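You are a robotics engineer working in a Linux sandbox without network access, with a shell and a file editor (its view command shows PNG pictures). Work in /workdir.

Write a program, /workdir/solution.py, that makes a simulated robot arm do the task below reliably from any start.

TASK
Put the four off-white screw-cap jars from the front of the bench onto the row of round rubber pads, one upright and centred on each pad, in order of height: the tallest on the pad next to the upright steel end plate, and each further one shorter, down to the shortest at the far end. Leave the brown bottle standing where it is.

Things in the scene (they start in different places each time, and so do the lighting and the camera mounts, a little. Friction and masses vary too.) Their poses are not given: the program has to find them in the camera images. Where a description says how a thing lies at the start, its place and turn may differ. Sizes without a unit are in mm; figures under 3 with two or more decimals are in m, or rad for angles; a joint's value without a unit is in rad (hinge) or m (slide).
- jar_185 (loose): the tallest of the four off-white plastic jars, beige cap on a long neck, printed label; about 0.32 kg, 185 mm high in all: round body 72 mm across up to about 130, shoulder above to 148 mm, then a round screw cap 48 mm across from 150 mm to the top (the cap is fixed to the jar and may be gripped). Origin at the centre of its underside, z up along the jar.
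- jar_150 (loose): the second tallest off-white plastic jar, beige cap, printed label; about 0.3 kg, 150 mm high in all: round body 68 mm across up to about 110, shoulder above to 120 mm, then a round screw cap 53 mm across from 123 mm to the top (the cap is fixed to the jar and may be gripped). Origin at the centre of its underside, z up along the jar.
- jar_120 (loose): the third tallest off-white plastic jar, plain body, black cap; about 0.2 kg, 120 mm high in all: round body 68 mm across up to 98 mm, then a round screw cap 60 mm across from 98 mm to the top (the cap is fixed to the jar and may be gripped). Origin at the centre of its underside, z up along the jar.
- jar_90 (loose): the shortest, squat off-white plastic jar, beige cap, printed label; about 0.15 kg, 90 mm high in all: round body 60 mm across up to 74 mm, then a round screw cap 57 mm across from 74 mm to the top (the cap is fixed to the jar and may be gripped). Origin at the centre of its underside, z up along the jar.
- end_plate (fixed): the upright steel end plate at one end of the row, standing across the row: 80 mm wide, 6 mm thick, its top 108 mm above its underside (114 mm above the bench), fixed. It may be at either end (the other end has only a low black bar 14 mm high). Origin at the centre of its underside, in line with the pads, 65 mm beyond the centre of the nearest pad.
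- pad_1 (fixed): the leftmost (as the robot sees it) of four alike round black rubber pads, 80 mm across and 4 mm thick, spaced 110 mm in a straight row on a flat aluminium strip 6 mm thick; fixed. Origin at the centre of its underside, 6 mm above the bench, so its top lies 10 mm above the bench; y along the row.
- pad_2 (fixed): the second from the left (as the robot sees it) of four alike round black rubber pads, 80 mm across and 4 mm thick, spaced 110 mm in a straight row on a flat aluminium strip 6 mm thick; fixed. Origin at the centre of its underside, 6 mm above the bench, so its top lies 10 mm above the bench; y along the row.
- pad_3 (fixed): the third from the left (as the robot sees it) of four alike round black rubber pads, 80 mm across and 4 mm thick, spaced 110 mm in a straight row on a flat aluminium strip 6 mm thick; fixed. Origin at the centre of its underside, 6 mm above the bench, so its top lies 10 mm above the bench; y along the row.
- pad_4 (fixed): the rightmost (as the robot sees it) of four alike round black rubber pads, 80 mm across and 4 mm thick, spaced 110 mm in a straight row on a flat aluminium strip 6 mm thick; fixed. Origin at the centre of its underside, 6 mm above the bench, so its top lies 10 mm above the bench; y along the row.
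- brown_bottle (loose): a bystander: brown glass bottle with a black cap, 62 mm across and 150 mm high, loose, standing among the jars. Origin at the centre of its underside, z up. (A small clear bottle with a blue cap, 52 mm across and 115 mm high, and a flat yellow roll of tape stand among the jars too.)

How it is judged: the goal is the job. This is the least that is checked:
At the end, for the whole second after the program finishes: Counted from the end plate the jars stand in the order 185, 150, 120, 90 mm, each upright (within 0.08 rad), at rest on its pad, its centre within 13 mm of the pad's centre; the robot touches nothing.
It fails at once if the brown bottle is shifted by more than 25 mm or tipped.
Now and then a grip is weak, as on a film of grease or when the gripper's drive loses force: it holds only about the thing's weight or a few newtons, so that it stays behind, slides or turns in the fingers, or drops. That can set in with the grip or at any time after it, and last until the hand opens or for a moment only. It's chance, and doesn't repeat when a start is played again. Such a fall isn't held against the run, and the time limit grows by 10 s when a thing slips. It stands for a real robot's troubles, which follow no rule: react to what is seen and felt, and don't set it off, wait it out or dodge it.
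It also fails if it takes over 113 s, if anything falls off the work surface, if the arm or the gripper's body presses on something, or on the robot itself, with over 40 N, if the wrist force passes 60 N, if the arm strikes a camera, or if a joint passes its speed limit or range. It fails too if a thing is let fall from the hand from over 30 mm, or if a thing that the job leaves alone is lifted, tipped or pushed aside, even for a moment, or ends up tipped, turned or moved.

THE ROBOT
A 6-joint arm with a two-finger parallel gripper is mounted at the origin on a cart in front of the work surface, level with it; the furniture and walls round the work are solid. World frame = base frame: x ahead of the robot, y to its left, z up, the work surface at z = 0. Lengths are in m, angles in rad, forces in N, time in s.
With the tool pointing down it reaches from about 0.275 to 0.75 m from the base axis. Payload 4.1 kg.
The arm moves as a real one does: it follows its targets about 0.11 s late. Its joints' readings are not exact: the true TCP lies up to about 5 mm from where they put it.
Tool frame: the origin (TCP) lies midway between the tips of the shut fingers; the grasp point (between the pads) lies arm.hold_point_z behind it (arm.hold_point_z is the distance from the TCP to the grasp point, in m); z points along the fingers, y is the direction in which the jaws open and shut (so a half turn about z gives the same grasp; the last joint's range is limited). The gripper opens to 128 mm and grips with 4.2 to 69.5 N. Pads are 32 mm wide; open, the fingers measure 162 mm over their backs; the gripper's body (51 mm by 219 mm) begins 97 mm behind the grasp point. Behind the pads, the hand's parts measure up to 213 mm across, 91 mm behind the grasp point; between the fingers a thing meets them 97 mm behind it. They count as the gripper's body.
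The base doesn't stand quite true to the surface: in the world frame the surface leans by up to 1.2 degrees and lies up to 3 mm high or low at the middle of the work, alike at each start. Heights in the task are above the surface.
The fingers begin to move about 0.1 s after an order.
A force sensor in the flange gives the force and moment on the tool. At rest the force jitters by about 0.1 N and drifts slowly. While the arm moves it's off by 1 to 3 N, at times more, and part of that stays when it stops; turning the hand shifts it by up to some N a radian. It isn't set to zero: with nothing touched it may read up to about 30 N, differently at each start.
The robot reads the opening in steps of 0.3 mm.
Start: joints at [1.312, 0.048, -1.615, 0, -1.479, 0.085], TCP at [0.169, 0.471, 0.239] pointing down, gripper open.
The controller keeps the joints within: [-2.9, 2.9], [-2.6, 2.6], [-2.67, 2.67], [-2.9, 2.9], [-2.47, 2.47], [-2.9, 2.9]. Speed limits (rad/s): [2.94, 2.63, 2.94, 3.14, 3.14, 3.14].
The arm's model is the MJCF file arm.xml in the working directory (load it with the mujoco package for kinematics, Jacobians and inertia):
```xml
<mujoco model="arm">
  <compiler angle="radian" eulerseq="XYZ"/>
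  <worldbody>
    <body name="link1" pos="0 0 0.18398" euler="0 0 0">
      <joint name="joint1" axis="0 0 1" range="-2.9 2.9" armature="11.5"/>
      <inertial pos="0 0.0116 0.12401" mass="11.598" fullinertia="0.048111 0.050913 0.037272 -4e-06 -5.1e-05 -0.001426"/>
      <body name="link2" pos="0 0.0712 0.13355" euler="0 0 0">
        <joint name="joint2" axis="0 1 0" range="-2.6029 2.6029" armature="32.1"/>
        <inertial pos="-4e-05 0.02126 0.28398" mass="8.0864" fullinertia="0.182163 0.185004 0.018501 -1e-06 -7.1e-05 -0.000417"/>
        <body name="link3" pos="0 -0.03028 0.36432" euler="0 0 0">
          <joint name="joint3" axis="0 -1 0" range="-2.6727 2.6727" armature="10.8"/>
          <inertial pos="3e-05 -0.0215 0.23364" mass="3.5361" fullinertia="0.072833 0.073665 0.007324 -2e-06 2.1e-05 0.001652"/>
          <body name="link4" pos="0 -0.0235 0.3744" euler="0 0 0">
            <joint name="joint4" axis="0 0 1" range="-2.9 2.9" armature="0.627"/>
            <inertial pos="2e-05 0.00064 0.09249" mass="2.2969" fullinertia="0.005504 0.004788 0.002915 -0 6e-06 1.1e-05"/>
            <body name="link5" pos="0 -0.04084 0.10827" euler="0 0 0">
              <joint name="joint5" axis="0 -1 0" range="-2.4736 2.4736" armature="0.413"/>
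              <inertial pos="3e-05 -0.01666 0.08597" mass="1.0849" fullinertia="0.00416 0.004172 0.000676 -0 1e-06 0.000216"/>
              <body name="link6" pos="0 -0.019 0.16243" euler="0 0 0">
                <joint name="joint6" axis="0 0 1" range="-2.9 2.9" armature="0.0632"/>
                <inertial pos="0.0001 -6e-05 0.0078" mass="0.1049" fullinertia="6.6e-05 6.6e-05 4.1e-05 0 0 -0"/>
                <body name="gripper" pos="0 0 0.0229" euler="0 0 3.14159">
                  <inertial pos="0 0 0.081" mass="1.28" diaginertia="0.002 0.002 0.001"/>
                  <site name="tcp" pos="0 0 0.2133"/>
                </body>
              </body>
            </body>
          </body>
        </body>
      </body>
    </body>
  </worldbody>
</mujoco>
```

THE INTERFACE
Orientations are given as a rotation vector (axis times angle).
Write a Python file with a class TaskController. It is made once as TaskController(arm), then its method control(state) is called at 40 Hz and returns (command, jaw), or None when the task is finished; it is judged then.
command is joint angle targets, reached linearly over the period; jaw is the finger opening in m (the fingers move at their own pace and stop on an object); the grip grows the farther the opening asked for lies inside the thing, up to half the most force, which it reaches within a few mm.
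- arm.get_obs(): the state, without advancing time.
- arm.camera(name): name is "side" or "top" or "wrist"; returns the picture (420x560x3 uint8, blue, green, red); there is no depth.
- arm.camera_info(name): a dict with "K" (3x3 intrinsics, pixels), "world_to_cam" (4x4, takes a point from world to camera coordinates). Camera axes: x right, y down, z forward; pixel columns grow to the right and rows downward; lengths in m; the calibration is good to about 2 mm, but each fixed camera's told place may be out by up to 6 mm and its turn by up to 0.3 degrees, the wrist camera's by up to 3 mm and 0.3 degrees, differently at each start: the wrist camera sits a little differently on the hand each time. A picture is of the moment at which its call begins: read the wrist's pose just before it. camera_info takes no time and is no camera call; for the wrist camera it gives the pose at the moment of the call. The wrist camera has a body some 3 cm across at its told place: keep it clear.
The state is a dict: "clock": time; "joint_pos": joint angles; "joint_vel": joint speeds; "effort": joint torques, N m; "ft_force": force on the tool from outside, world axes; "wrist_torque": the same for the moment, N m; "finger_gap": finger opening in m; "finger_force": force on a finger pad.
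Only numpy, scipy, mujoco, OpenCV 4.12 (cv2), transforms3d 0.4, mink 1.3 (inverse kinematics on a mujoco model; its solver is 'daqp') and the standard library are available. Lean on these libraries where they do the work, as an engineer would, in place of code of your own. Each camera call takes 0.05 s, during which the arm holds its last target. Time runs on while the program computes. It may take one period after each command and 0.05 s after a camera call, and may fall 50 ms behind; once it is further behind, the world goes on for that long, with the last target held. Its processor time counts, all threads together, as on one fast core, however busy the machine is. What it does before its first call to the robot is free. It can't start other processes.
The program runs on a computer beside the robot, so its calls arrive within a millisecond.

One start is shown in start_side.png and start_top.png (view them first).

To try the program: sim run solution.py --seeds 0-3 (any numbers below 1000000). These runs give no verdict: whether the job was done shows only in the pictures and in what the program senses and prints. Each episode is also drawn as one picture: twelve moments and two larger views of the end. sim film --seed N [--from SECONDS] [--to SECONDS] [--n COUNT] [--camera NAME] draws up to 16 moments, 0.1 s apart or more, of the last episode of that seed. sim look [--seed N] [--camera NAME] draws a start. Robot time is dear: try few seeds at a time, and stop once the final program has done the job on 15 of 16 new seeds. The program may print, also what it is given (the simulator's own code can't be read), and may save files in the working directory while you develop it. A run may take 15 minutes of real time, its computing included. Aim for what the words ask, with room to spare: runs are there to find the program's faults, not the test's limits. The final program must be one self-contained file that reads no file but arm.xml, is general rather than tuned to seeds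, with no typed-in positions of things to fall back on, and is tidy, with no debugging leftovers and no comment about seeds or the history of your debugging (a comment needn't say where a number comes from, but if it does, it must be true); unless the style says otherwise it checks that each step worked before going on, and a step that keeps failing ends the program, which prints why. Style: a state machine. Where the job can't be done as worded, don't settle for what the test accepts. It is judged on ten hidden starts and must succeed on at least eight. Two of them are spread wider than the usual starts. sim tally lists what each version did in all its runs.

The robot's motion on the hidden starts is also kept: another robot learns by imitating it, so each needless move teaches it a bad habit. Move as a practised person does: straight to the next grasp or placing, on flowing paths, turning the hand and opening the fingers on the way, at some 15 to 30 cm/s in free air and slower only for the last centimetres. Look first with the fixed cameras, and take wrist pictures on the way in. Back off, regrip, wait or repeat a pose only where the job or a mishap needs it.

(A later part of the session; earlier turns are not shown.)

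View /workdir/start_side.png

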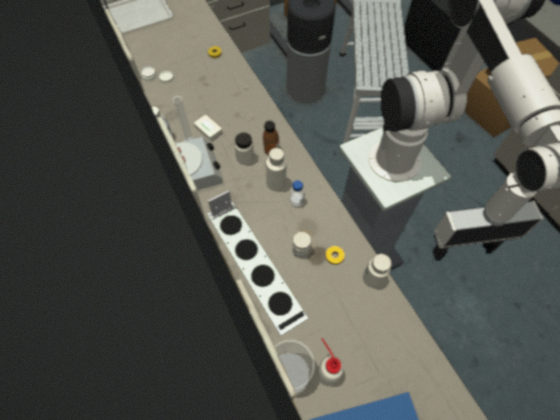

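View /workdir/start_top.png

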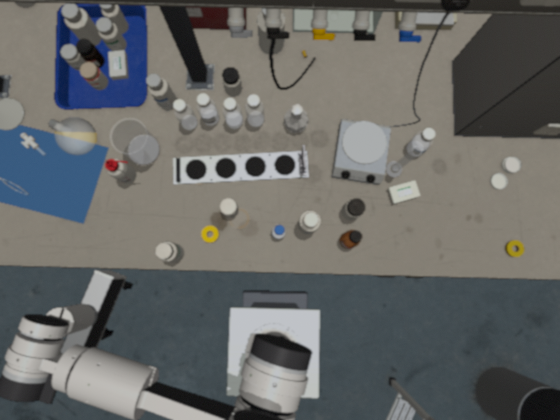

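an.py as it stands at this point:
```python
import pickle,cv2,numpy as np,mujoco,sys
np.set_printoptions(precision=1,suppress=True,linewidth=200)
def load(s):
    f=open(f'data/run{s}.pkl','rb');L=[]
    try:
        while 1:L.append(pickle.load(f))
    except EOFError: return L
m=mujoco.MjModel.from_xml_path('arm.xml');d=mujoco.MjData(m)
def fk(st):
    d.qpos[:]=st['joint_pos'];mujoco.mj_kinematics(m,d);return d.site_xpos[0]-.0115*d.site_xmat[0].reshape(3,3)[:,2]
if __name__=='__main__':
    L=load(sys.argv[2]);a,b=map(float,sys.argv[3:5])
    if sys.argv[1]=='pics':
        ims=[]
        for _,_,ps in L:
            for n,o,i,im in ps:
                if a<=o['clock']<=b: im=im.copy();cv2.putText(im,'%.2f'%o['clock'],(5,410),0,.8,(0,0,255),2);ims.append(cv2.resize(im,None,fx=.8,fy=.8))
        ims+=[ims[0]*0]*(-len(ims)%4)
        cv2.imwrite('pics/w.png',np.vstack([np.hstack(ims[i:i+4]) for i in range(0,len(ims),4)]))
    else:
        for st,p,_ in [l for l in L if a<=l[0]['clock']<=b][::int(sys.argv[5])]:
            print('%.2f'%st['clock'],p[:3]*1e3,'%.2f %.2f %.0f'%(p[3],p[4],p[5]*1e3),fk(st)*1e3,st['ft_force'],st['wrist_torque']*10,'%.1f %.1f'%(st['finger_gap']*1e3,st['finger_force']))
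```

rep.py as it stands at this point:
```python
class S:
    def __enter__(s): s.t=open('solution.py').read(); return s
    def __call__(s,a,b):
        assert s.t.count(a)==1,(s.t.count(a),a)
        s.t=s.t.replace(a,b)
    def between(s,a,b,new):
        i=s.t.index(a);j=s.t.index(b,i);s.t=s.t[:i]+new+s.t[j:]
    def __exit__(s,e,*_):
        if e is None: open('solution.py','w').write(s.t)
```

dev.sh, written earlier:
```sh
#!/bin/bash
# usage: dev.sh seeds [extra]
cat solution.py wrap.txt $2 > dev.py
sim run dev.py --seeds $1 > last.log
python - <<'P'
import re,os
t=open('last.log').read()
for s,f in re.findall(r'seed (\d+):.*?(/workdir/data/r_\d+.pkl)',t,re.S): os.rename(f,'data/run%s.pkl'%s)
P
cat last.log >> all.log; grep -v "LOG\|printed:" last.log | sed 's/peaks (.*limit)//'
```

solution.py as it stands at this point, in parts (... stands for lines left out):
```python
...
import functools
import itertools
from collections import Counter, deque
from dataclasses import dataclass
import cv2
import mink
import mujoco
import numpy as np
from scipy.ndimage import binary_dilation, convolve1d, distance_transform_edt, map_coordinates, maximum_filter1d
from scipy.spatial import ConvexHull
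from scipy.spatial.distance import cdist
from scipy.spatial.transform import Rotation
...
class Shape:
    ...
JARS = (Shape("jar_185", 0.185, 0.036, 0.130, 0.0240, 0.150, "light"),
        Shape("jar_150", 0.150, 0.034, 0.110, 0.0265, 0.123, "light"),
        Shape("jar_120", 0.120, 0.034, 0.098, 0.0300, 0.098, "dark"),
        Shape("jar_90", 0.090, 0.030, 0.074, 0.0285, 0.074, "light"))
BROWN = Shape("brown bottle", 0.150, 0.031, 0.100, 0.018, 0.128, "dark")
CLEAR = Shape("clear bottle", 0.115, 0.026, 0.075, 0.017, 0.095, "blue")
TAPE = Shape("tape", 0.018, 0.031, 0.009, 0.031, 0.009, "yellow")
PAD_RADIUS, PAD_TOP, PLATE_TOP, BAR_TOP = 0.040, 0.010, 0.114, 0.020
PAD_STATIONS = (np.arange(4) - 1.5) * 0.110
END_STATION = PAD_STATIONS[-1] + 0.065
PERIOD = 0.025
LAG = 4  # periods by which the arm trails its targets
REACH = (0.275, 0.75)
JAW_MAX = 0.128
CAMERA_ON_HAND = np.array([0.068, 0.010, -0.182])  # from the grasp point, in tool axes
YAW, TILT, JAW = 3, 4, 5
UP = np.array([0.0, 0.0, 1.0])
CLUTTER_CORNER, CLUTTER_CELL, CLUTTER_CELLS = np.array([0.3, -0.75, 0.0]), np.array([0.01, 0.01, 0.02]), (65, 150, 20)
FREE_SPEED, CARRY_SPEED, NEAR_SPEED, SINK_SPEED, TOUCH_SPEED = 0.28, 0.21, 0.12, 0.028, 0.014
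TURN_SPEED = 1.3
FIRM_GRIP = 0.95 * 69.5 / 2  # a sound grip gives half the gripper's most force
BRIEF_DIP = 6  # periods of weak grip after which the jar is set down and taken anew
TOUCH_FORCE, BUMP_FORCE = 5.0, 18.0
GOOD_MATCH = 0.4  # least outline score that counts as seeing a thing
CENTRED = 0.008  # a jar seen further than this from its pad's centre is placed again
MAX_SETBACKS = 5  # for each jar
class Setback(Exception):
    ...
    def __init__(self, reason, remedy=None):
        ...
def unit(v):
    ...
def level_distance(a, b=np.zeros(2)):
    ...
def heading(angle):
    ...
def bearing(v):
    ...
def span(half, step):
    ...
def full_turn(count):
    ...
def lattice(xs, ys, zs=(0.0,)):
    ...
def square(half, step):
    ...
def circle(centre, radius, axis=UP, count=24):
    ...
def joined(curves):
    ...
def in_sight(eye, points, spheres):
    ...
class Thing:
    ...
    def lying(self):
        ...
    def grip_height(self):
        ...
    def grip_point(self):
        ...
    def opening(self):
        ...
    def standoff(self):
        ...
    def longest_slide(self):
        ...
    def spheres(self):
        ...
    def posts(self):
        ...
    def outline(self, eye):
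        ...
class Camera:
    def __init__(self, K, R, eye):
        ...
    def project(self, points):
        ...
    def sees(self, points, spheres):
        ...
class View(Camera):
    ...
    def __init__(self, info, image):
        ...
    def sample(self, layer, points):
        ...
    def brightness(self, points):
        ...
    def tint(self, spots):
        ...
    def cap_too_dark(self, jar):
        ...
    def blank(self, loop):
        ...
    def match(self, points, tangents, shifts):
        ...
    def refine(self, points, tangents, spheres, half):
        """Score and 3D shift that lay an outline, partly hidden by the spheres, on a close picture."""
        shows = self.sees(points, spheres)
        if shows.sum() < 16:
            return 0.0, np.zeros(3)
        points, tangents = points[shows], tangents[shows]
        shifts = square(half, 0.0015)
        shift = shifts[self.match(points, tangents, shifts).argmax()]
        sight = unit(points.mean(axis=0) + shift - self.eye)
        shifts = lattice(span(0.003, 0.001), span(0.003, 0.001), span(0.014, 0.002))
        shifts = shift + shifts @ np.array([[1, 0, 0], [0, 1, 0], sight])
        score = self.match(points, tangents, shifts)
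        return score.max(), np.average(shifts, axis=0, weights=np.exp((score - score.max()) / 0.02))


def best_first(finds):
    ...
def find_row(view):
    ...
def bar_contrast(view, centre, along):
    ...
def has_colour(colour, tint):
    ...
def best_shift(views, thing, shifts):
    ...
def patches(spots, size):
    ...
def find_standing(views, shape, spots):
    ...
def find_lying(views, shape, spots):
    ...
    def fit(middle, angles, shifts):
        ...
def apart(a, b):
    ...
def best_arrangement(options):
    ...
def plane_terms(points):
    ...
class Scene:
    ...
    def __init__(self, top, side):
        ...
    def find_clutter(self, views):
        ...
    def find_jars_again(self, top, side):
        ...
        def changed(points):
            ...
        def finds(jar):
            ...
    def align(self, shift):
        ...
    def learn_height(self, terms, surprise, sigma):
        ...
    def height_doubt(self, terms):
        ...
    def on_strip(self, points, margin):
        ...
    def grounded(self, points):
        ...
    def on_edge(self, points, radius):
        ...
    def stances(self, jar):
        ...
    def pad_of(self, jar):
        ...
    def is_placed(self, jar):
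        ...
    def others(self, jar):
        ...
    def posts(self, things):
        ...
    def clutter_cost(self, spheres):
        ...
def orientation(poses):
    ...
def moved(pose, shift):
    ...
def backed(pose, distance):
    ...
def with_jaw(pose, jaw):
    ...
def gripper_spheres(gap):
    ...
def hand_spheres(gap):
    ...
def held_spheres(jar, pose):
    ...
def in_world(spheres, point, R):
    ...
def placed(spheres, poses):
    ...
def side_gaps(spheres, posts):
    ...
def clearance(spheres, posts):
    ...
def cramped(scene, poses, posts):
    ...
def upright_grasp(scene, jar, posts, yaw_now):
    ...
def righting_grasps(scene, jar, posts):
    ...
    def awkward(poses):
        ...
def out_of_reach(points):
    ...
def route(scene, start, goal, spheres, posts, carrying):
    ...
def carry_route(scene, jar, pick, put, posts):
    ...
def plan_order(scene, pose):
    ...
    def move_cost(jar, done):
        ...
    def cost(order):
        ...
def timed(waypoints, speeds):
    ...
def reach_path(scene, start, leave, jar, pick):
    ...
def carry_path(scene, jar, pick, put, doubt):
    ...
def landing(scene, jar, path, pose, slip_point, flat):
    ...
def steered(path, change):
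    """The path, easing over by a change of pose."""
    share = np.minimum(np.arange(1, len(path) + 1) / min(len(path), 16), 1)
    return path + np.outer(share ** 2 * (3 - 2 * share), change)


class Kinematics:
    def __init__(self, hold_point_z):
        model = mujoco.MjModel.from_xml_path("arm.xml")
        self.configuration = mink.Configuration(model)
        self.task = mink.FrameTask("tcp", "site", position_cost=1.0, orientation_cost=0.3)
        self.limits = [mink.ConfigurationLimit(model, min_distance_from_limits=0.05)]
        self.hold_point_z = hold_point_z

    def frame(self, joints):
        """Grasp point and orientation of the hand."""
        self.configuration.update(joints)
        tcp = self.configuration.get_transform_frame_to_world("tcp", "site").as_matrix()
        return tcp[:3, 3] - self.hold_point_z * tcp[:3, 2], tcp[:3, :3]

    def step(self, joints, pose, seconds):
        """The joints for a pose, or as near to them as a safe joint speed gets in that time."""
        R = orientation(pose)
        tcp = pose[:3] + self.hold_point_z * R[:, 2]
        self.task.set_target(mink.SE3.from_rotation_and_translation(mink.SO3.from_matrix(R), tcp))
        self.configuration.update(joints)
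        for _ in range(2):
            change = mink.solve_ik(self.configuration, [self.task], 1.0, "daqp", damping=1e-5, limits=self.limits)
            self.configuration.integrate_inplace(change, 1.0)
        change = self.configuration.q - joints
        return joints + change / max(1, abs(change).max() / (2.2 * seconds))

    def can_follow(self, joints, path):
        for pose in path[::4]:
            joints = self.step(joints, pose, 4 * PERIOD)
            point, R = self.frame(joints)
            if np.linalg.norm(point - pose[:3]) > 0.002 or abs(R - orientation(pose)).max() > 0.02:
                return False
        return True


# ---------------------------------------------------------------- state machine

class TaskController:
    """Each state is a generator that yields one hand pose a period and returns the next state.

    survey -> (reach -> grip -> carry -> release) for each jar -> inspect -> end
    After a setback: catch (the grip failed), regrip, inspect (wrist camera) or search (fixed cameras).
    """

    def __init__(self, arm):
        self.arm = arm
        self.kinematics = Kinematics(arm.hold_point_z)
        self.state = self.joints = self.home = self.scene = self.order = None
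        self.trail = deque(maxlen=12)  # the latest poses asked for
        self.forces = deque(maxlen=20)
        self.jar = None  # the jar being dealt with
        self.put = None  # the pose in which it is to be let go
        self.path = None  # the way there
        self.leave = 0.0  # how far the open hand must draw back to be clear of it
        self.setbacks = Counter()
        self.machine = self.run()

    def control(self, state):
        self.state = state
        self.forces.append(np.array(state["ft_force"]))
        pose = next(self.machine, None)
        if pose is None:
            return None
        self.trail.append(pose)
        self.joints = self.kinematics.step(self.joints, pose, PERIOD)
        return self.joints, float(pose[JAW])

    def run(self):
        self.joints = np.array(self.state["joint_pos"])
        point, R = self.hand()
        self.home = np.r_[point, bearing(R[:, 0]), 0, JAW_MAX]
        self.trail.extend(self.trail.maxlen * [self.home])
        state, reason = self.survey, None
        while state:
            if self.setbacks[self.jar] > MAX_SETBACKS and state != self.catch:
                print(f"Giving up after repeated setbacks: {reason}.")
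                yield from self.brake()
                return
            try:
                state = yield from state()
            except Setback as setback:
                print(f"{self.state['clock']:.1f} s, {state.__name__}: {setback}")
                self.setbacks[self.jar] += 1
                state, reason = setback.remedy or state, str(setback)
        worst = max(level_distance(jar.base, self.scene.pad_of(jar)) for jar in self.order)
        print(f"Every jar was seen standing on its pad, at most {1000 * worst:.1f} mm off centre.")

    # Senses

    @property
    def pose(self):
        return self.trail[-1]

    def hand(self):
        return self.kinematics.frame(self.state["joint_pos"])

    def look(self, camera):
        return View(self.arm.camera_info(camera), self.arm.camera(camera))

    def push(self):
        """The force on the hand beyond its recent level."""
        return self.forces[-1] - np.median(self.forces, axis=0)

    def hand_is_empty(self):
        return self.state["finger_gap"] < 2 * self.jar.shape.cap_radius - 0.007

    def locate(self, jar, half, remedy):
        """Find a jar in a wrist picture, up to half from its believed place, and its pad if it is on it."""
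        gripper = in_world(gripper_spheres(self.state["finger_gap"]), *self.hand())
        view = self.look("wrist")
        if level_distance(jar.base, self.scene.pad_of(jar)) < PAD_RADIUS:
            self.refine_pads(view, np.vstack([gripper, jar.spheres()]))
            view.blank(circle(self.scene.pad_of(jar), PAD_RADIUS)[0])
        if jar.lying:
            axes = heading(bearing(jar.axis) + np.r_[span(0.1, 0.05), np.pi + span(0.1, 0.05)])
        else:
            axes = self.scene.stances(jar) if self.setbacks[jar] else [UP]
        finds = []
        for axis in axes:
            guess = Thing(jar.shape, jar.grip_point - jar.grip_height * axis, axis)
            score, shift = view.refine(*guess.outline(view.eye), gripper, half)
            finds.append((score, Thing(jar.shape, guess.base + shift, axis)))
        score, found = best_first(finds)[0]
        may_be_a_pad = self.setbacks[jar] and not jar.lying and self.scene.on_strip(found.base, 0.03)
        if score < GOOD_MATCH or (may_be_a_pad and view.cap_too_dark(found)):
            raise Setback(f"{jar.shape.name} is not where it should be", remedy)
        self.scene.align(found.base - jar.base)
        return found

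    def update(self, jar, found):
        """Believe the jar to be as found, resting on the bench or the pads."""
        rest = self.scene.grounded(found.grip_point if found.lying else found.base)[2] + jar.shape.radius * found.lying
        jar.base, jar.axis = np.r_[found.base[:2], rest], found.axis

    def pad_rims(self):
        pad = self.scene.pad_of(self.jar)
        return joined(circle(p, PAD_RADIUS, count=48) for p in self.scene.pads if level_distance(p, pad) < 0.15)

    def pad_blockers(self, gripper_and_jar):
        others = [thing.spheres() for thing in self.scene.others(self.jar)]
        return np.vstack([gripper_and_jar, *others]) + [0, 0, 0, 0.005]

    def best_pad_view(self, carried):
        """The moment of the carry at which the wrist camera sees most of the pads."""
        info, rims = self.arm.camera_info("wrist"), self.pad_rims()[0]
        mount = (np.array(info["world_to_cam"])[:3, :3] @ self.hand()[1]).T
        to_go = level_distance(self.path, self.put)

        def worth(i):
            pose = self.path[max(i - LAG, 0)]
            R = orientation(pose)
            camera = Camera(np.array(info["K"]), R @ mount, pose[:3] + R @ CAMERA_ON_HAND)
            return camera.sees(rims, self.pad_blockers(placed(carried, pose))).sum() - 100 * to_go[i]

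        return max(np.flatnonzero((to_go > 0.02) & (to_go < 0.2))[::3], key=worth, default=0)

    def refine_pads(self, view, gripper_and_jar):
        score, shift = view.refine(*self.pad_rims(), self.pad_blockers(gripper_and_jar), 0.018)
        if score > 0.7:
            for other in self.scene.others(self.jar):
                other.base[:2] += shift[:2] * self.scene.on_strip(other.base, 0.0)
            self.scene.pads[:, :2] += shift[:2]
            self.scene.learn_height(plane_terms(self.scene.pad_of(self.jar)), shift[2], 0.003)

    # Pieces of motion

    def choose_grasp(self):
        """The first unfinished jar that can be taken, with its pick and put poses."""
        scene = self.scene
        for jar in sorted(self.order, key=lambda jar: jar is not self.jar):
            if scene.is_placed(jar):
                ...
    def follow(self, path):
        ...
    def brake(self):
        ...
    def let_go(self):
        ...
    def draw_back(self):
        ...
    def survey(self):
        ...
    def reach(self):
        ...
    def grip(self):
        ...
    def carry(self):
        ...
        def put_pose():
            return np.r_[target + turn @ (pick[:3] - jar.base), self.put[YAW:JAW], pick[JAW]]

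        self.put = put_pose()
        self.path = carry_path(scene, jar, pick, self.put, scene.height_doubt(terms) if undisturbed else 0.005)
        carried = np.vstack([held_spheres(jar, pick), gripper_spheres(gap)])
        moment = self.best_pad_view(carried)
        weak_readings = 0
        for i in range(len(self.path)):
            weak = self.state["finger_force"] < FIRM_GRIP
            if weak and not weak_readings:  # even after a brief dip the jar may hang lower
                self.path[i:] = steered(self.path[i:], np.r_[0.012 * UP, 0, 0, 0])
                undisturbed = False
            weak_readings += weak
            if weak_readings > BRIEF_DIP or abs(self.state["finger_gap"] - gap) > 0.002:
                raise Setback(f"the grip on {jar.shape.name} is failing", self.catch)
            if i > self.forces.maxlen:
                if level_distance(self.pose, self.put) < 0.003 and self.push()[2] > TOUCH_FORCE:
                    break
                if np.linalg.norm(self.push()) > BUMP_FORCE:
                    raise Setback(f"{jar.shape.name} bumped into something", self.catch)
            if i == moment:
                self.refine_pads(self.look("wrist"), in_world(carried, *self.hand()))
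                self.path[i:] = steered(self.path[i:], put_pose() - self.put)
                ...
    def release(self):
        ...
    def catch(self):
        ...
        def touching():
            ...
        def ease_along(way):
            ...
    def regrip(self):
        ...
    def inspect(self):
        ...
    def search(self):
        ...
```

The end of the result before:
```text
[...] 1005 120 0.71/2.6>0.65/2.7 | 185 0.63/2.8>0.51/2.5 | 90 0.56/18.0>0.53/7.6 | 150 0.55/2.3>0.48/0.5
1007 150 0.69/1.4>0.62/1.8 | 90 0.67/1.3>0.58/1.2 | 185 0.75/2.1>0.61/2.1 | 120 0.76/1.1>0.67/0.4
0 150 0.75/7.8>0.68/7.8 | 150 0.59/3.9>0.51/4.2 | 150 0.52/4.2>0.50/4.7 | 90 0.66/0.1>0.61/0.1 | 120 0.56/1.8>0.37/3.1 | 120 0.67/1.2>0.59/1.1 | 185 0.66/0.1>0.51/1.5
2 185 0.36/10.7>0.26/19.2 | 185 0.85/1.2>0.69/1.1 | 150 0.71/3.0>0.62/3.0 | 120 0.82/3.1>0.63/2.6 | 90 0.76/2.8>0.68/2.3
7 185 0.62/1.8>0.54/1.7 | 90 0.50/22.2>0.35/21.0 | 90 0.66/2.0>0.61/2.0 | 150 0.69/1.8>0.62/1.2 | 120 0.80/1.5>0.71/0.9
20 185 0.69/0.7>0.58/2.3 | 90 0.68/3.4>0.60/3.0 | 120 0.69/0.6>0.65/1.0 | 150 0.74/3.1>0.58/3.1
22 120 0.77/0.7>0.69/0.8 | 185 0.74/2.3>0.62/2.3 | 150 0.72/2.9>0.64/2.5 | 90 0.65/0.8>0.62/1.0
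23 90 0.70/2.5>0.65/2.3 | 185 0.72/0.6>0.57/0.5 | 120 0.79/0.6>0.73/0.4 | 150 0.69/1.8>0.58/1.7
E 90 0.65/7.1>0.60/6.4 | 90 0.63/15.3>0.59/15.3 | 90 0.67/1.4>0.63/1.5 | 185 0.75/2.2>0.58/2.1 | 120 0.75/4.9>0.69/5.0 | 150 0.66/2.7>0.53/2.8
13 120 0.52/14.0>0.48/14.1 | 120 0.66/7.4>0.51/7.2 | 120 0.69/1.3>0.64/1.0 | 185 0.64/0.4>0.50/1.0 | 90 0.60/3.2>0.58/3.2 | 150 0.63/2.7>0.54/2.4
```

```bash
cd /workdir; export OMP_NUM_THREADS=1; cat > t13.py <<'E'
from solution import *
from an import load
np.set_printoptions(precision=1,suppress=True,linewidth=200)
kin=Kinematics(.0115)
for s in (1002,1004,1005,1007,0,2,7,8,9,11,14,20,22,23,'E',13):
    P=[p for l in load(s) for p in l[2]];sc=Scene(View(*P[0][2:]),View(*P[1][2:]));X=[];Y=[]
    for n,o,i,im in P:
        if n!='wrist': continue
        v=View(i,im);p0,R=kin.frame(o['joint_pos']);p1,R1=kin.frame(o['joint_pos']+.01*o['joint_vel'])
        bl=np.vstack([in_world(gripper_spheres(o['finger_gap']),p0,R)])
        for pad in sc.pads:
            c=circle(pad,PAD_RADIUS,count=48)
            if v.sees(c[0],bl).sum()<34: continue
            k,sh=v.refine(*c,bl,.021)
            if k>.8:
                vel=(p1+R1@R.T@(pad-p0)-pad)/.01;X+=[[1,0,vel[0]],[0,1,vel[1]]];Y+=list(sh[:2])
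    X,Y=np.array(X),np.array(Y)
    if len(Y)>5: b=np.linalg.lstsq(X,Y)[0];print(s,len(Y)//2,'lag ms %.0f'%(b[2]*1e3),'resid mm %.1f'%(1e3*np.std(Y-X@b)))
E
python t13.py
```

```text
1002 6 lag ms 11 resid mm 1.3
1004 5 lag ms 1 resid mm 0.5
1005 7 lag ms 8 resid mm 0.7
1007 7 lag ms 1 resid mm 1.0
0 8 lag ms -1 resid mm 0.6
2 12 lag ms 6 resid mm 0.9
7 6 lag ms 0 resid mm 0.9
8 12 lag ms 2 resid mm 1.3
9 9 lag ms 5 resid mm 0.5
11 6 lag ms 7 resid mm 0.9
14 8 lag ms -6 resid mm 1.7
20 5 lag ms -30 resid mm 8.0
22 7 lag ms -1 resid mm 0.3
23 7 lag ms 1 resid mm 0.6
E 11 lag ms 14 resid mm 0.8
13 8 lag ms -5 resid mm 1.0
```

```bash
cd /workdir; export OMP_NUM_THREADS=1; cat > t14.py <<'E'
from solution import *
from an import load
kin=Kinematics(.0115);A=[]
for s in (1002,1004,1005,1007,0,2,7,8,9,20,22,23,'E',13):
    rel=None;prev=None;out=[];ih=None
    for st,p,pics in load(s):
        sh=min(JARS,key=lambda j:abs(2*j.cap_radius-.012-(prev if prev is not None else p)[5]))
        if prev is not None and prev[5]<.05 and p[5]>.08: rel=(p,sh)
        prev=p
        for n,o,i,im in pics:
            if n!='wrist': continue
            v=View(i,im);pt,R=kin.frame(o['joint_pos']);g=in_world(gripper_spheres(o['finger_gap']),pt,R)
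            if p[5]<.05:
                j=Thing(sh,pt-(sh.body_top-.016)*UP,UP);a,t=j.outline(v.eye);m=v.sees(a,g)
                S=lattice(span(.012,.0005),span(.004,.001),span(.004,.002));k=v.match(a[m],t[m],S@R.T);w=np.exp((k-k.max())/.02)
                ih=(k.max(),np.average(S,axis=0,weights=w)*1e3);continue
            if not rel or not ih: rel=None;continue
            j=Thing(rel[1],np.r_[rel[0][:2],0.0065+.0125*rel[0][1]],UP);Rr=orientation(rel[0]);rel=None
            ps,psh=v.refine(*circle(j.base,PAD_RADIUS,count=48),np.vstack([g,j.spheres()])+[0,0,0,.005],.018)
            if ps>.7:
                v.blank(circle(j.base+psh*[1,1,.3],PAD_RADIUS)[0]);b=v.refine(*j.outline(v.eye),g,.018);e=(b[1]-psh)@Rr*1e3
                out.append('%s %.2f hand %.1f,%.1f err %.1f,%.1f'%(j.shape.name[4:],ih[0],*ih[1][:2],*e[:2]));A.append([*ih[1][:2],*e[:2]])
            ih=None
    print(s,' | '.join(out))
A=np.array(A);print('rms now',np.sqrt((A[:,2:]**2).mean(0)),'corrected',np.sqrt(((A[:,2:]-A[:,:2])**2).mean(0)),abs(A[:,2:]-A[:,:2]).max(0))
E
python t14.py
```

```text
1002 90 0.62 hand 6.5,-0.1 err 5.9,2.8 | 150 0.62 hand 6.2,-1.8 err 3.2,0.8 | 120 0.71 hand 0.7,-0.2 err 0.1,2.3 | 90 0.69 hand 4.1,-0.2 err 3.6,-0.5
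1004 90 0.46 hand 1.2,0.2 err 0.6,-1.8 | 150 0.50 hand 3.5,0.9 err 5.1,-7.8 | 120 0.64 hand 0.9,0.4 err 0.4,0.4
1005 120 0.60 hand -1.2,0.2 err -2.6,0.7 | 90 0.54 hand 5.9,0.8 err 7.4,2.0 | 150 0.41 hand 2.3,0.7 err -0.2,0.5
1007 150 0.65 hand 0.4,-2.5 err -0.6,-1.6 | 90 0.57 hand 0.3,-1.6 err 0.7,-0.9 | 120 0.64 hand 0.7,-0.9 err 0.3,-0.2
0 150 0.40 hand -1.6,1.8 err -4.5,1.2 | 90 0.54 hand 1.2,0.3 err -0.1,-0.0 | 120 0.62 hand 0.8,1.8 err 0.6,1.0
2 150 0.70 hand 1.5,2.0 err 1.0,2.8 | 120 0.77 hand 2.1,0.2 err 2.6,-0.1 | 90 0.66 hand 1.5,0.0 err 2.2,0.7
7 90 0.56 hand 1.3,-1.8 err 2.0,-0.1 | 150 0.60 hand 2.3,0.3 err 1.2,-0.1 | 120 0.76 hand 1.3,-1.0 err 0.6,-0.7
8 120 0.73 hand -0.3,-0.6 err 0.2,0.3 | 150 0.63 hand 3.7,-0.9 err 2.3,-1.2 | 90 0.67 hand 2.6,-1.1 err 3.1,0.8
9 90 0.72 hand 1.1,1.2 err 1.8,0.7 | 150 0.63 hand 1.1,1.3 err -2.2,2.4 | 120 0.82 hand -1.5,1.0 err -2.1,2.5
20 90 0.61 hand 2.1,0.1 err 2.8,1.2 | 120 0.57 hand -0.2,0.5 err -0.5,0.9 | 150 0.71 hand 0.3,1.6 err 0.5,3.1
22 120 0.80 hand -0.6,0.2 err -0.2,-0.8 | 150 0.65 hand 2.7,1.7 err -0.0,-2.5 | 90 0.61 hand 0.1,0.6 err -0.4,0.9
23 90 0.68 hand 2.1,-0.0 err 1.6,1.6 | 120 0.76 hand -0.1,-0.0 err -0.3,0.1 | 150 0.57 hand 2.1,0.8 err 0.7,1.6
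E 90 0.58 hand 7.2,-1.2 err -6.1,1.9 | 90 0.50 hand -6.5,-0.6 err -15.3,-0.3 | 90 0.66 hand 1.2,-1.1 err 1.4,-0.6 | 120 0.69 hand -0.9,-1.1 err -4.2,2.7 | 150 0.60 hand 2.3,0.2 err 2.3,1.6
13 120 0.47 hand 1.2,-1.7 err 6.7,-2.6 | 120 0.60 hand -0.4,2.4 err 0.4,-1.0 | 90 0.53 hand -0.1,1.8 err 1.4,-2.8 | 150 0.61 hand 0.6,2.4 err 0.7,2.3
rms now [3.5 1.9] corrected [2.8 2.1] [13.3  8.7]
```

```bash
cd /workdir; export OMP_NUM_THREADS=1; python - <<'E'
from rep import S
with S() as r:
    r('''    # Pieces of motion
''','''    def offset_in_hand(self, view, point, R):
        """How far a held upright jar sits off centre across the fingers, the way they do not centre it."""
        held = Thing(self.jar.shape, point - self.jar.grip_height * UP, UP)
        points, tangents = held.outline(view.eye)
        shows = view.sees(points, in_world(gripper_spheres(self.state["finger_gap"]), point, R))
        shifts = lattice(span(0.007, 0.001), span(0.003, 0.0015), span(0.004, 0.002))
        score = view.match(points[shows], tangents[shows], shifts @ R.T)
        return peak(shifts, score)[0] if score.max() > GOOD_MATCH else 0.0

    # Pieces of motion
''')
    r("np.average(shifts, axis=0, weights=np.exp((score - score.max()) / 0.02))\n",'''peak(shifts, score)


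def peak(shifts, score):
    return np.average(shifts, axis=0, weights=np.exp((score - score.max()) / 0.02))
''')
    r('''                self.refine_pads(self.look("wrist"), in_world(carried, *self.hand()))
''','''                view = self.look("wrist")
                self.refine_pads(view, in_world(carried, *self.hand()))
                if not (jar.lying or weak_readings):
                    jar.base += self.offset_in_hand(view, *self.hand()) * heading(pick[YAW])
''')
t=open('wrap.txt').read().replace("    def release(s):","    def offset_in_hand(s,*a):\n        r=_TC.offset_in_hand(s,*a);print('  inhand %.1f'%(r*1e3));return r\n    def release(s):");open('wrap.txt','w').write(t)
E
./dev.sh 1001,1002,1005 | grep -v "drawn\|touch"
```

```text
seed 1001: ran (33.72 s, 0.92 s of it while the program computed)
  : {'wrist_N': 15.83, 'joint_speed': 0.39}
      2.98 jar_185 [0.535 0.142 0.   ] [0.75] [ 0.   0.  -9.5]  
      inhand 4.2
      8.90 jar_185 [0.648 0.257 0.009] [0.98 0.6 ] [-0.4 -0.6 -1.3]  PADERR 0.4
      9.88 jar_120 [ 0.431  0.36  -0.002] [0.82] [-3.9  2.  -1.4]  
      inhand 0.1
    14.3 s, carry: the grip on jar_120 is failing
      16.40 jar_120 [0.66  0.035 0.007] [0.96 0.69] [ 2.4 -1.3 -2.1]  PADERR 3.4
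      17.68 jar_90 [ 0.501 -0.21  -0.006] [0.71] [-7.8  0.7 -6.6]  
      inhand 1.7
      22.62 jar_90 [ 0.667 -0.074  0.006] [0.98 0.65] [ 1.4 -1.  -1.3]  PADERR 2.6
      24.45 jar_150 [ 0.387 -0.454 -0.011] [0.72] [ -9.8  -7.1 -10.6]  
      inhand 5.7
      32.38 jar_150 [0.653 0.146 0.008] [0.99 0.67] [ -1.2  -1.7 -10.1]  PADERR 1.2
    Every jar was seen standing on its pad, at most 3.4 mm off centre.
seed 1002: ran (34.78 s, 1.05 s of it while the program computed)
  : {'wrist_N': 18.26, 'joint_speed': 0.49}
      2.85 jar_90 [0.463 0.212 0.   ] [0.72] [ 0.   0.  -7.5]  
      inhand 6.8
      8.12 jar_90 [ 0.599 -0.009  0.01 ] [0.98 0.64] [-0.1  1.   3.7]  PADERR 2.3
      8.72 jar_150 [ 0.577 -0.161 -0.001] [0.67] [-10.8  -6.   -9.1]  
      inhand 6.2
      14.30 jar_150 [0.605 0.215 0.012] [0.96 0.67] [ 0.9 -2.  -3.5]  PADERR 2.8
      15.80 jar_120 [0.375 0.26  0.001] [0.84] [-6.   1.9 -2.5]  
      inhand 0.4
      22.55 jar_120 [0.599 0.101 0.011] [0.95 0.7 ] [ 0.4 -0.5 -0.6]  PADERR 2.4
      24.38 jar_185 [ 0.528 -0.358 -0.005] [0.69] [-10.8  -8.5  -6.2]  
      inhand 6.1
      33.42 jar_185 [0.605 0.324 0.013] [0.98 0.64] [ 2.9 -3.7 -7.7]  PADERR 4.2
    Every jar was seen standing on its pad, at most 4.2 mm off centre.
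seed 1005: ran (29.97 s, 0.87 s of it while the program computed)
  : {'wrist_N': 20.94, 'joint_speed': 0.3}
      2.12 jar_120 [0.42  0.409 0.   ] [0.81] [0.  0.  1.1]  
      inhand -1.1
      8.14 jar_120 [0.6   0.044 0.009] [0.97 0.64] [ 0.4 -0.5  1.2]  PADERR 1.9
      8.87 jar_185 [0.475 0.161 0.   ] [0.56] [-4.8  2.9 -6.1]  
      inhand -0.2
      13.37 jar_185 [0.597 0.266 0.01 ] [0.99 0.43] [ 1.6 -0.9  4.6]  PADERR 5.6
      16.12 jar_90 [ 0.439 -0.442 -0.008] [0.7] [-7.5 -5.7 -9.9]  
      inhand 5.6
      22.54 jar_90 [ 0.605 -0.065  0.006] [0.98 0.6 ] [0.7 0.2 4.1]  PADERR 2.8
      23.29 jar_150 [ 0.43  -0.02  -0.005] [0.52] [-8.4 -0.6  0.1]  
      inhand 2.8
      28.62 jar_150 [0.6   0.155 0.009] [0.98 0.5 ] [-2.  -2.3 -1.3]  PADERR 2.0
    Every jar was seen standing on its pad, at most 5.6 mm off centre.
3 run
```

```bash
cd /workdir; python - <<'E'
from rep import S
with S() as r:
    r('''        view = self.look("wrist")
        if level_distance(jar.base, self.scene.pad_of(jar)) < PAD_RADIUS:
''','''        view, enough = self.look("wrist"), GOOD_MATCH
        if level_distance(jar.base, self.scene.pad_of(jar)) < PAD_RADIUS:
''')
    r('''PAD_RADIUS)[0])
        if jar.lying:''','''PAD_RADIUS)[0])
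            enough *= 0.8  # some of the jar's own edges go with the rim
        if jar.lying:''')
    r("if score < GOOD_MATCH or (may","if score < enough or (may")
E
md5sum solution.py; sim run solution.py --seeds 2000-2015 | sed 's/peaks (.*limit)//' | grep -v printed | tee f2.log | grep -v drawn
python - <<'E'
import re,cv2,numpy as np
F=re.findall(r'seed (\d+) drawn, picture: (\S+)',open('/workdir/f2.log').read());ims=[]
for s,f in F:
    im=cv2.imread(f);a=cv2.resize(im[30:190,70:230],(300,300));b=cv2.resize(im[675:,:600],(400,300));c=cv2.resize(im[760:990,720:1080],(470,300));d=cv2.resize(im[480:640,970:1130],(300,300))
    t=np.hstack([a,d,c]);cv2.putText(t,s,(5,290),0,.8,(0,255,0),2);ims.append(t)
for k in (0,1): cv2.imwrite(f'/workdir/pics/end{k}.png',np.vstack([np.hstack(ims[i:i+2]) for i in range(8*k,8*k+8,2)]))
E
```

View /workdir/pics/end0.png

View /workdir/pics/end1.png

```text
ac9896f400fdbfd774bc03d21bf46600  solution.py
seed 2000: ran (30.18 s, 0.91 s of it while the program computed)
  : {'wrist_N': 16.23, 'joint_speed': 0.41}
    Every jar was seen standing on its pad, at most 2.6 mm off centre.
seed 2001: ran (29.01 s, 0.96 s of it while the program computed)
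  : {'wrist_N': 15.96, 'joint_speed': 0.53}
    Every jar was seen standing on its pad, at most 3.2 mm off centre.
seed 2002: ran (29.47 s, 0.92 s of it while the program computed)
  : {'wrist_N': 14.85, 'joint_speed': 0.37}
    Every jar was seen standing on its pad, at most 2.7 mm off centre.
seed 2003: ran (32.11 s, 0.91 s of it while the program computed)
  : {'wrist_N': 18.69, 'joint_speed': 0.4}
    Every jar was seen standing on its pad, at most 1.9 mm off centre.
seed 2004: ran (29.52 s, 0.88 s of it while the program computed)
  : {'wrist_N': 17.42, 'joint_speed': 0.44}
    Every jar was seen standing on its pad, at most 3.7 mm off centre.
seed 2005: ran (34.46 s, 0.88 s of it while the program computed)
  : {'wrist_N': 14.79, 'joint_speed': 0.53}
    Every jar was seen standing on its pad, at most 3.2 mm off centre.
seed 2006: ran (30.88 s, 0.86 s of it while the program computed)
  : {'wrist_N': 18.76, 'joint_speed': 0.53}
    Every jar was seen standing on its pad, at most 3.2 mm off centre.
seed 2007: ran (38.58 s, 0.82 s of it while the program computed)
  : {'wrist_N': 17.32, 'joint_speed': 0.4}
    17.1 s, carry: the grip on jar_120 is failing
    28.6 s, carry: the grip on jar_150 is failing
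    Every jar was seen standing on its pad, at most 3.2 mm off centre.
seed 2008: ran (35.95 s, 0.82 s of it while the program computed)
  : {'wrist_N': 23.47, 'joint_speed': 0.55}
    3.5 s, carry: the grip on jar_90 is failing
    Every jar was seen standing on its pad, at most 3.6 mm off centre.
seed 2009: ran (31.99 s, 0.92 s of it while the program computed)
  : {'wrist_N': 18.41, 'joint_speed': 0.39}
    Every jar was seen standing on its pad, at most 5.9 mm off centre.
seed 2010: ran (33.07 s, 0.92 s of it while the program computed)
  : {'wrist_N': 15.5, 'joint_speed': 0.34}
    Every jar was seen standing on its pad, at most 3.9 mm off centre.
seed 2011: ran (29.77 s, 0.88 s of it while the program computed)
  : {'wrist_N': 16.24, 'joint_speed': 0.37}
    Every jar was seen standing on its pad, at most 2.4 mm off centre.
seed 2012: ran (34.47 s, 0.99 s of it while the program computed)
  : {'wrist_N': 16.23, 'joint_speed': 0.42}
    9.5 s, reach: jar_150 is off the centre of its pad
    19.8 s, carry: the grip on jar_90 is failing
    Every jar was seen standing on its pad, at most 6.8 mm off centre.
seed 2013: ran (29.59 s, 0.87 s of it while the program computed)
  : {'wrist_N': 15.78, 'joint_speed': 0.33}
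    Every jar was seen standing on its pad, at most 2.2 mm off centre.
seed 2014: ran (28.76 s, 0.83 s of it while the program computed)
  : {'wrist_N': 18.95, 'joint_speed': 0.31}
    Every jar was seen standing on its pad, at most 2.1 mm off centre.
seed 2015: ran (28.96 s, 0.93 s of it while the program computed)
  : {'wrist_N': 18.29, 'joint_speed': 0.5}
    Every jar was seen standing on its pad, at most 3.5 mm off centre.
16 run
```

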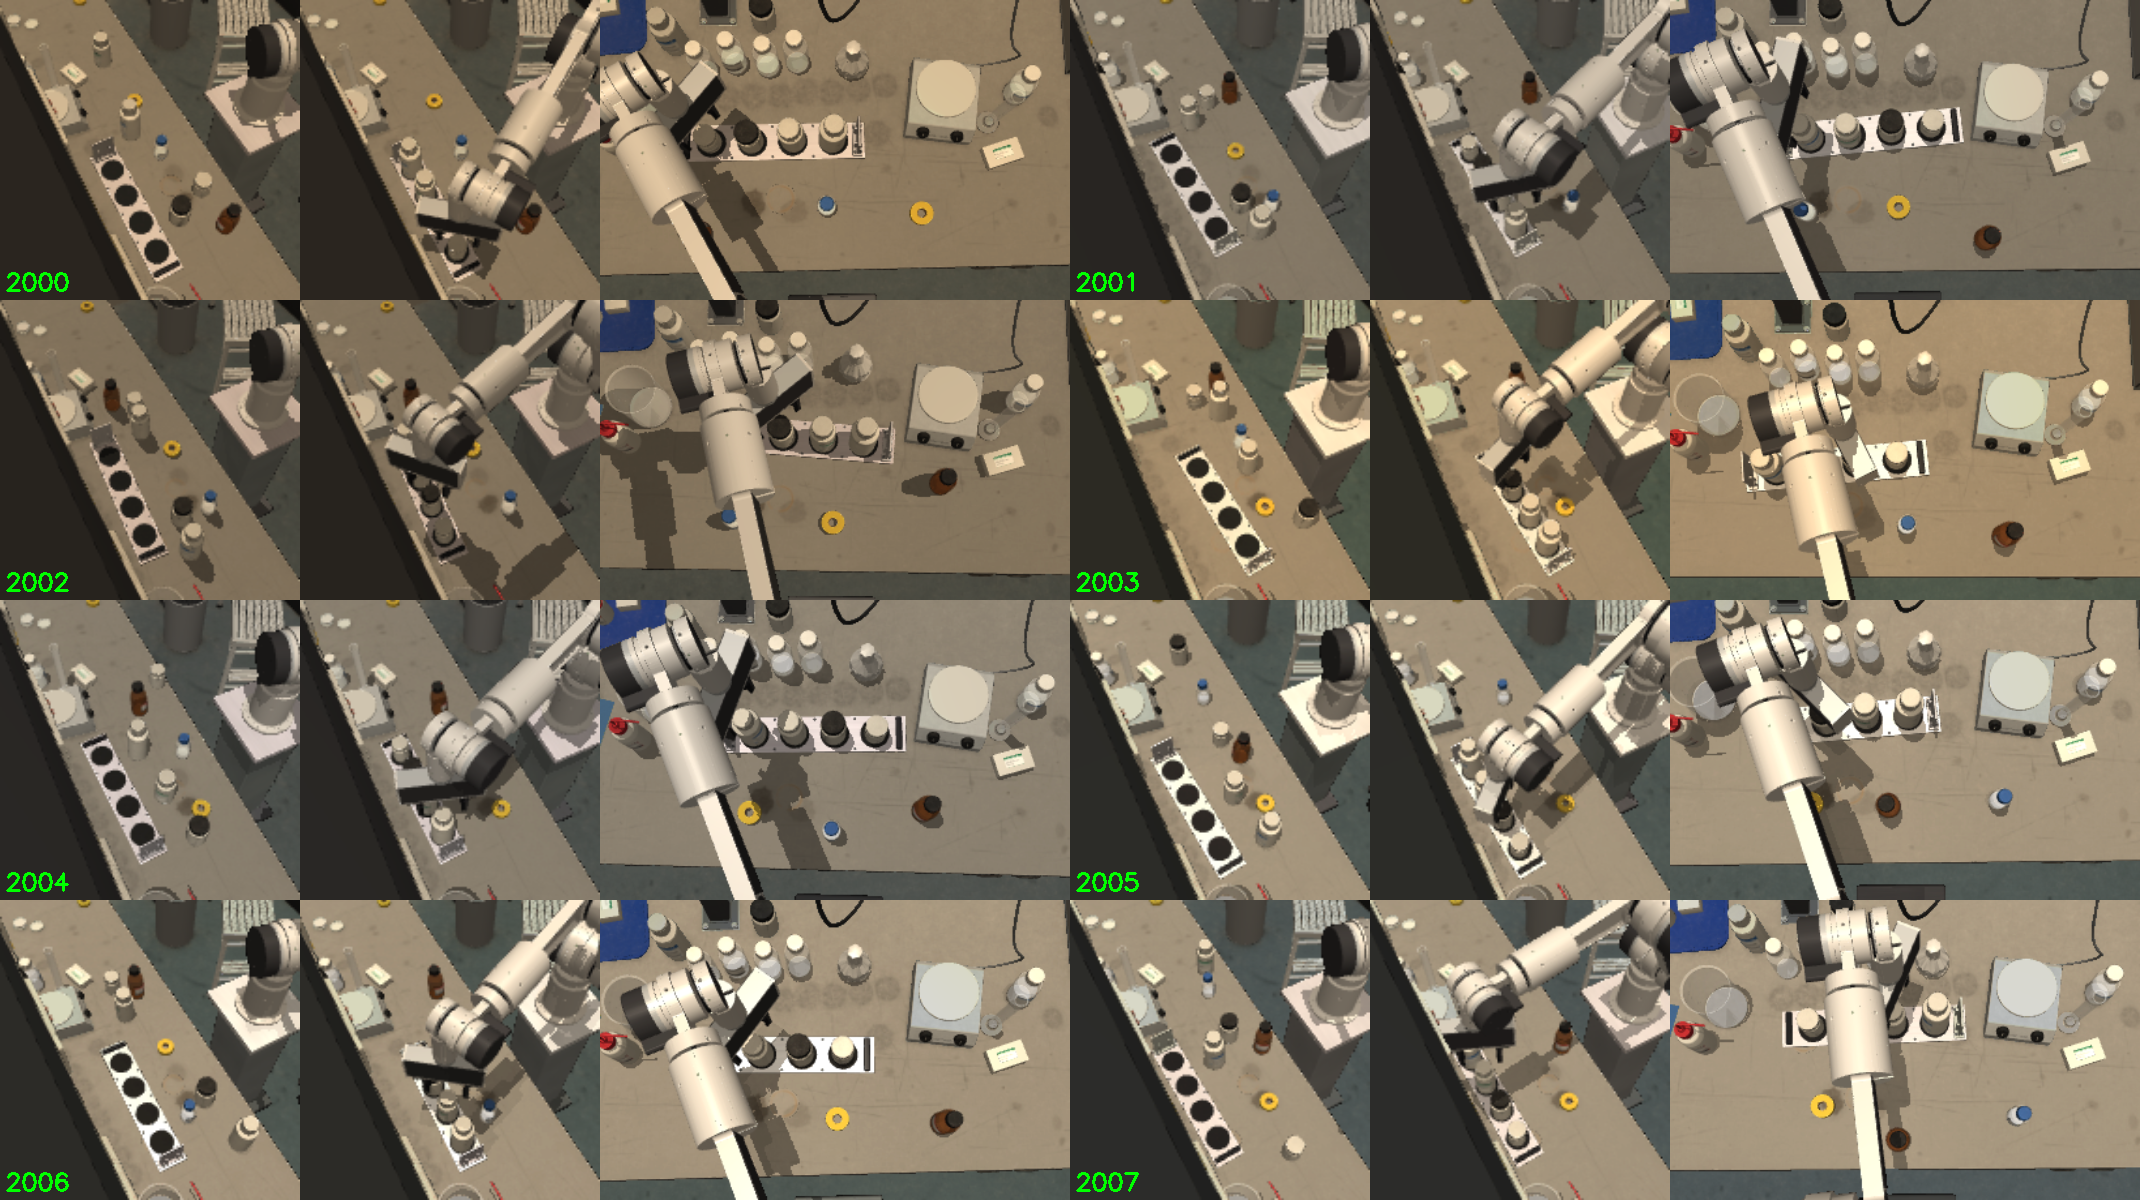

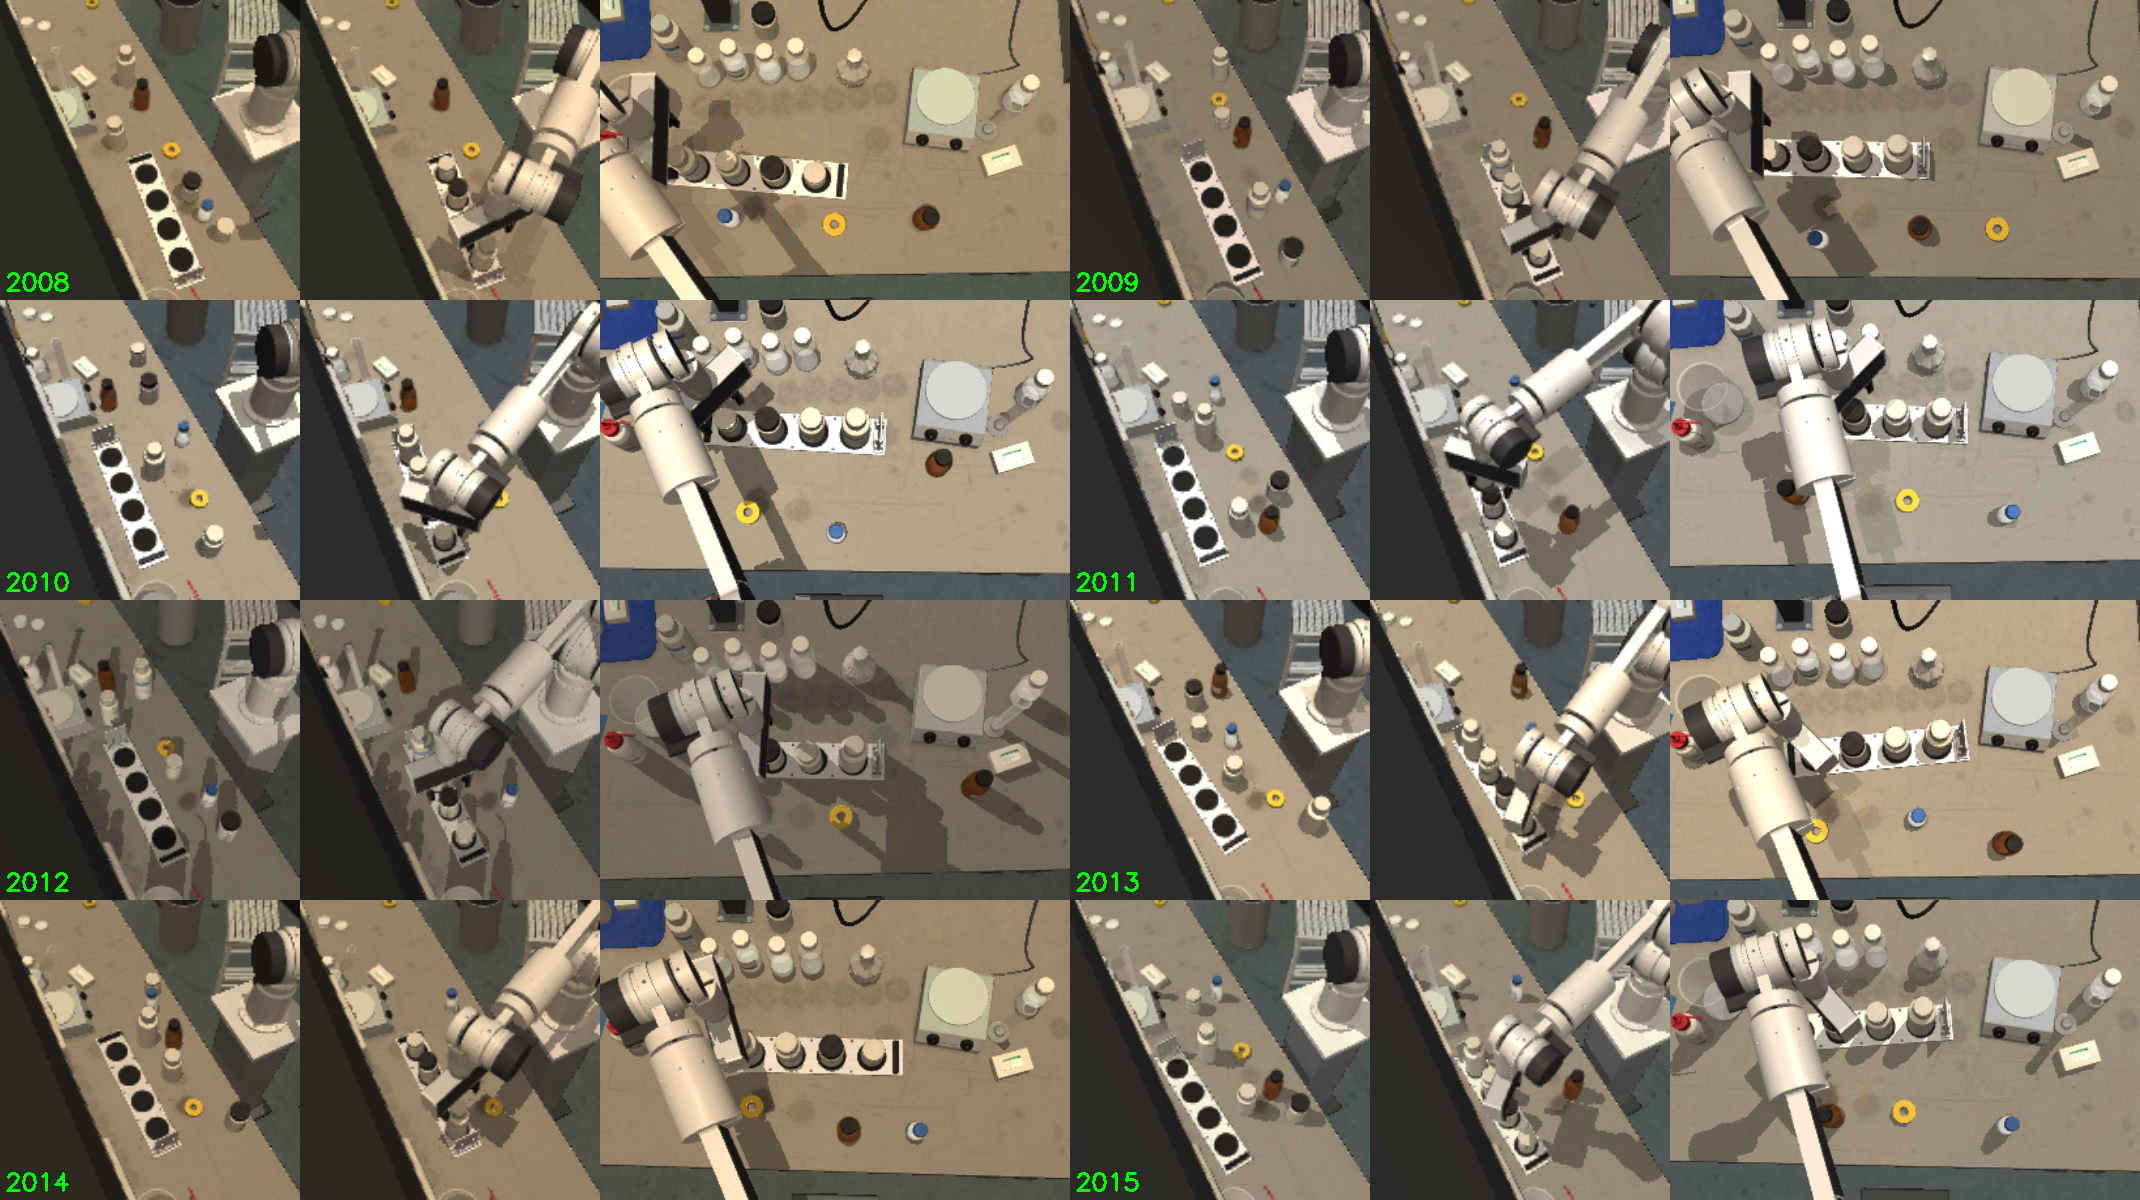

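```bash
cd /workdir && md5sum solution.py && sim tally
```

```text
ac9896f400fdbfd774bc03d21bf46600  solution.py
versions 1-10: 77 runs
version 11, dev.py: 1 runs, on seeds 2; peak wrist force 30 N, highest fall 16 mm, largest shift of a thing to be left alone 23 mm
version 12, dev.py: 1 runs, on seeds 7; peak wrist force 21 N, highest fall 0 mm, largest shift of a thing to be left alone 0 mm
version 13, dev.py: 1 runs, on seeds 10; peak wrist force 17 N, highest fall 79 mm, largest shift of a thing to be left alone 1 mm
version 14, dev.py: 1 runs, on seeds 9; peak wrist force 18 N, highest fall 78 mm, largest shift of a thing to be left alone 1 mm
version 15, dev.py: 1 runs, on seeds 2; peak wrist force 14 N, highest fall 8 mm, largest shift of a thing to be left alone 0 mm
version 16, dev.py: 1 runs, on seeds 14; peak wrist force 16 N, highest fall 22 mm, largest shift of a thing to be left alone 2 mm
version 17, dev.py: 1 runs, on seeds 2; peak wrist force 17 N, highest fall 16 mm, largest shift of a thing to be left alone 0 mm
version 18, dev.py: 1 runs, on seeds 0; peak wrist force 19 N, highest fall 19 mm, largest shift of a thing to be left alone 1 mm
version 19, solution.py: 8 runs, on seeds 1000-1007; peak wrist force 22 N, highest fall 0 mm, largest shift of a thing to be left alone 2 mm
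version 20, dev.py: 4 runs, on seeds 1002,1004-1005,1007; peak wrist force 21 N, highest fall 0 mm, largest shift of a thing to be left alone 1 mm
version 21, dev.py: 3 runs, on seeds 1001-1002,1005; peak wrist force 21 N, highest fall 0 mm, largest shift of a thing to be left alone 1 mm
version 22, solution.py as it stands: 16 runs, on seeds 2000-2015; peak wrist force 24 N, highest fall 0 mm, largest shift of a thing to be left alone 2 mm
```

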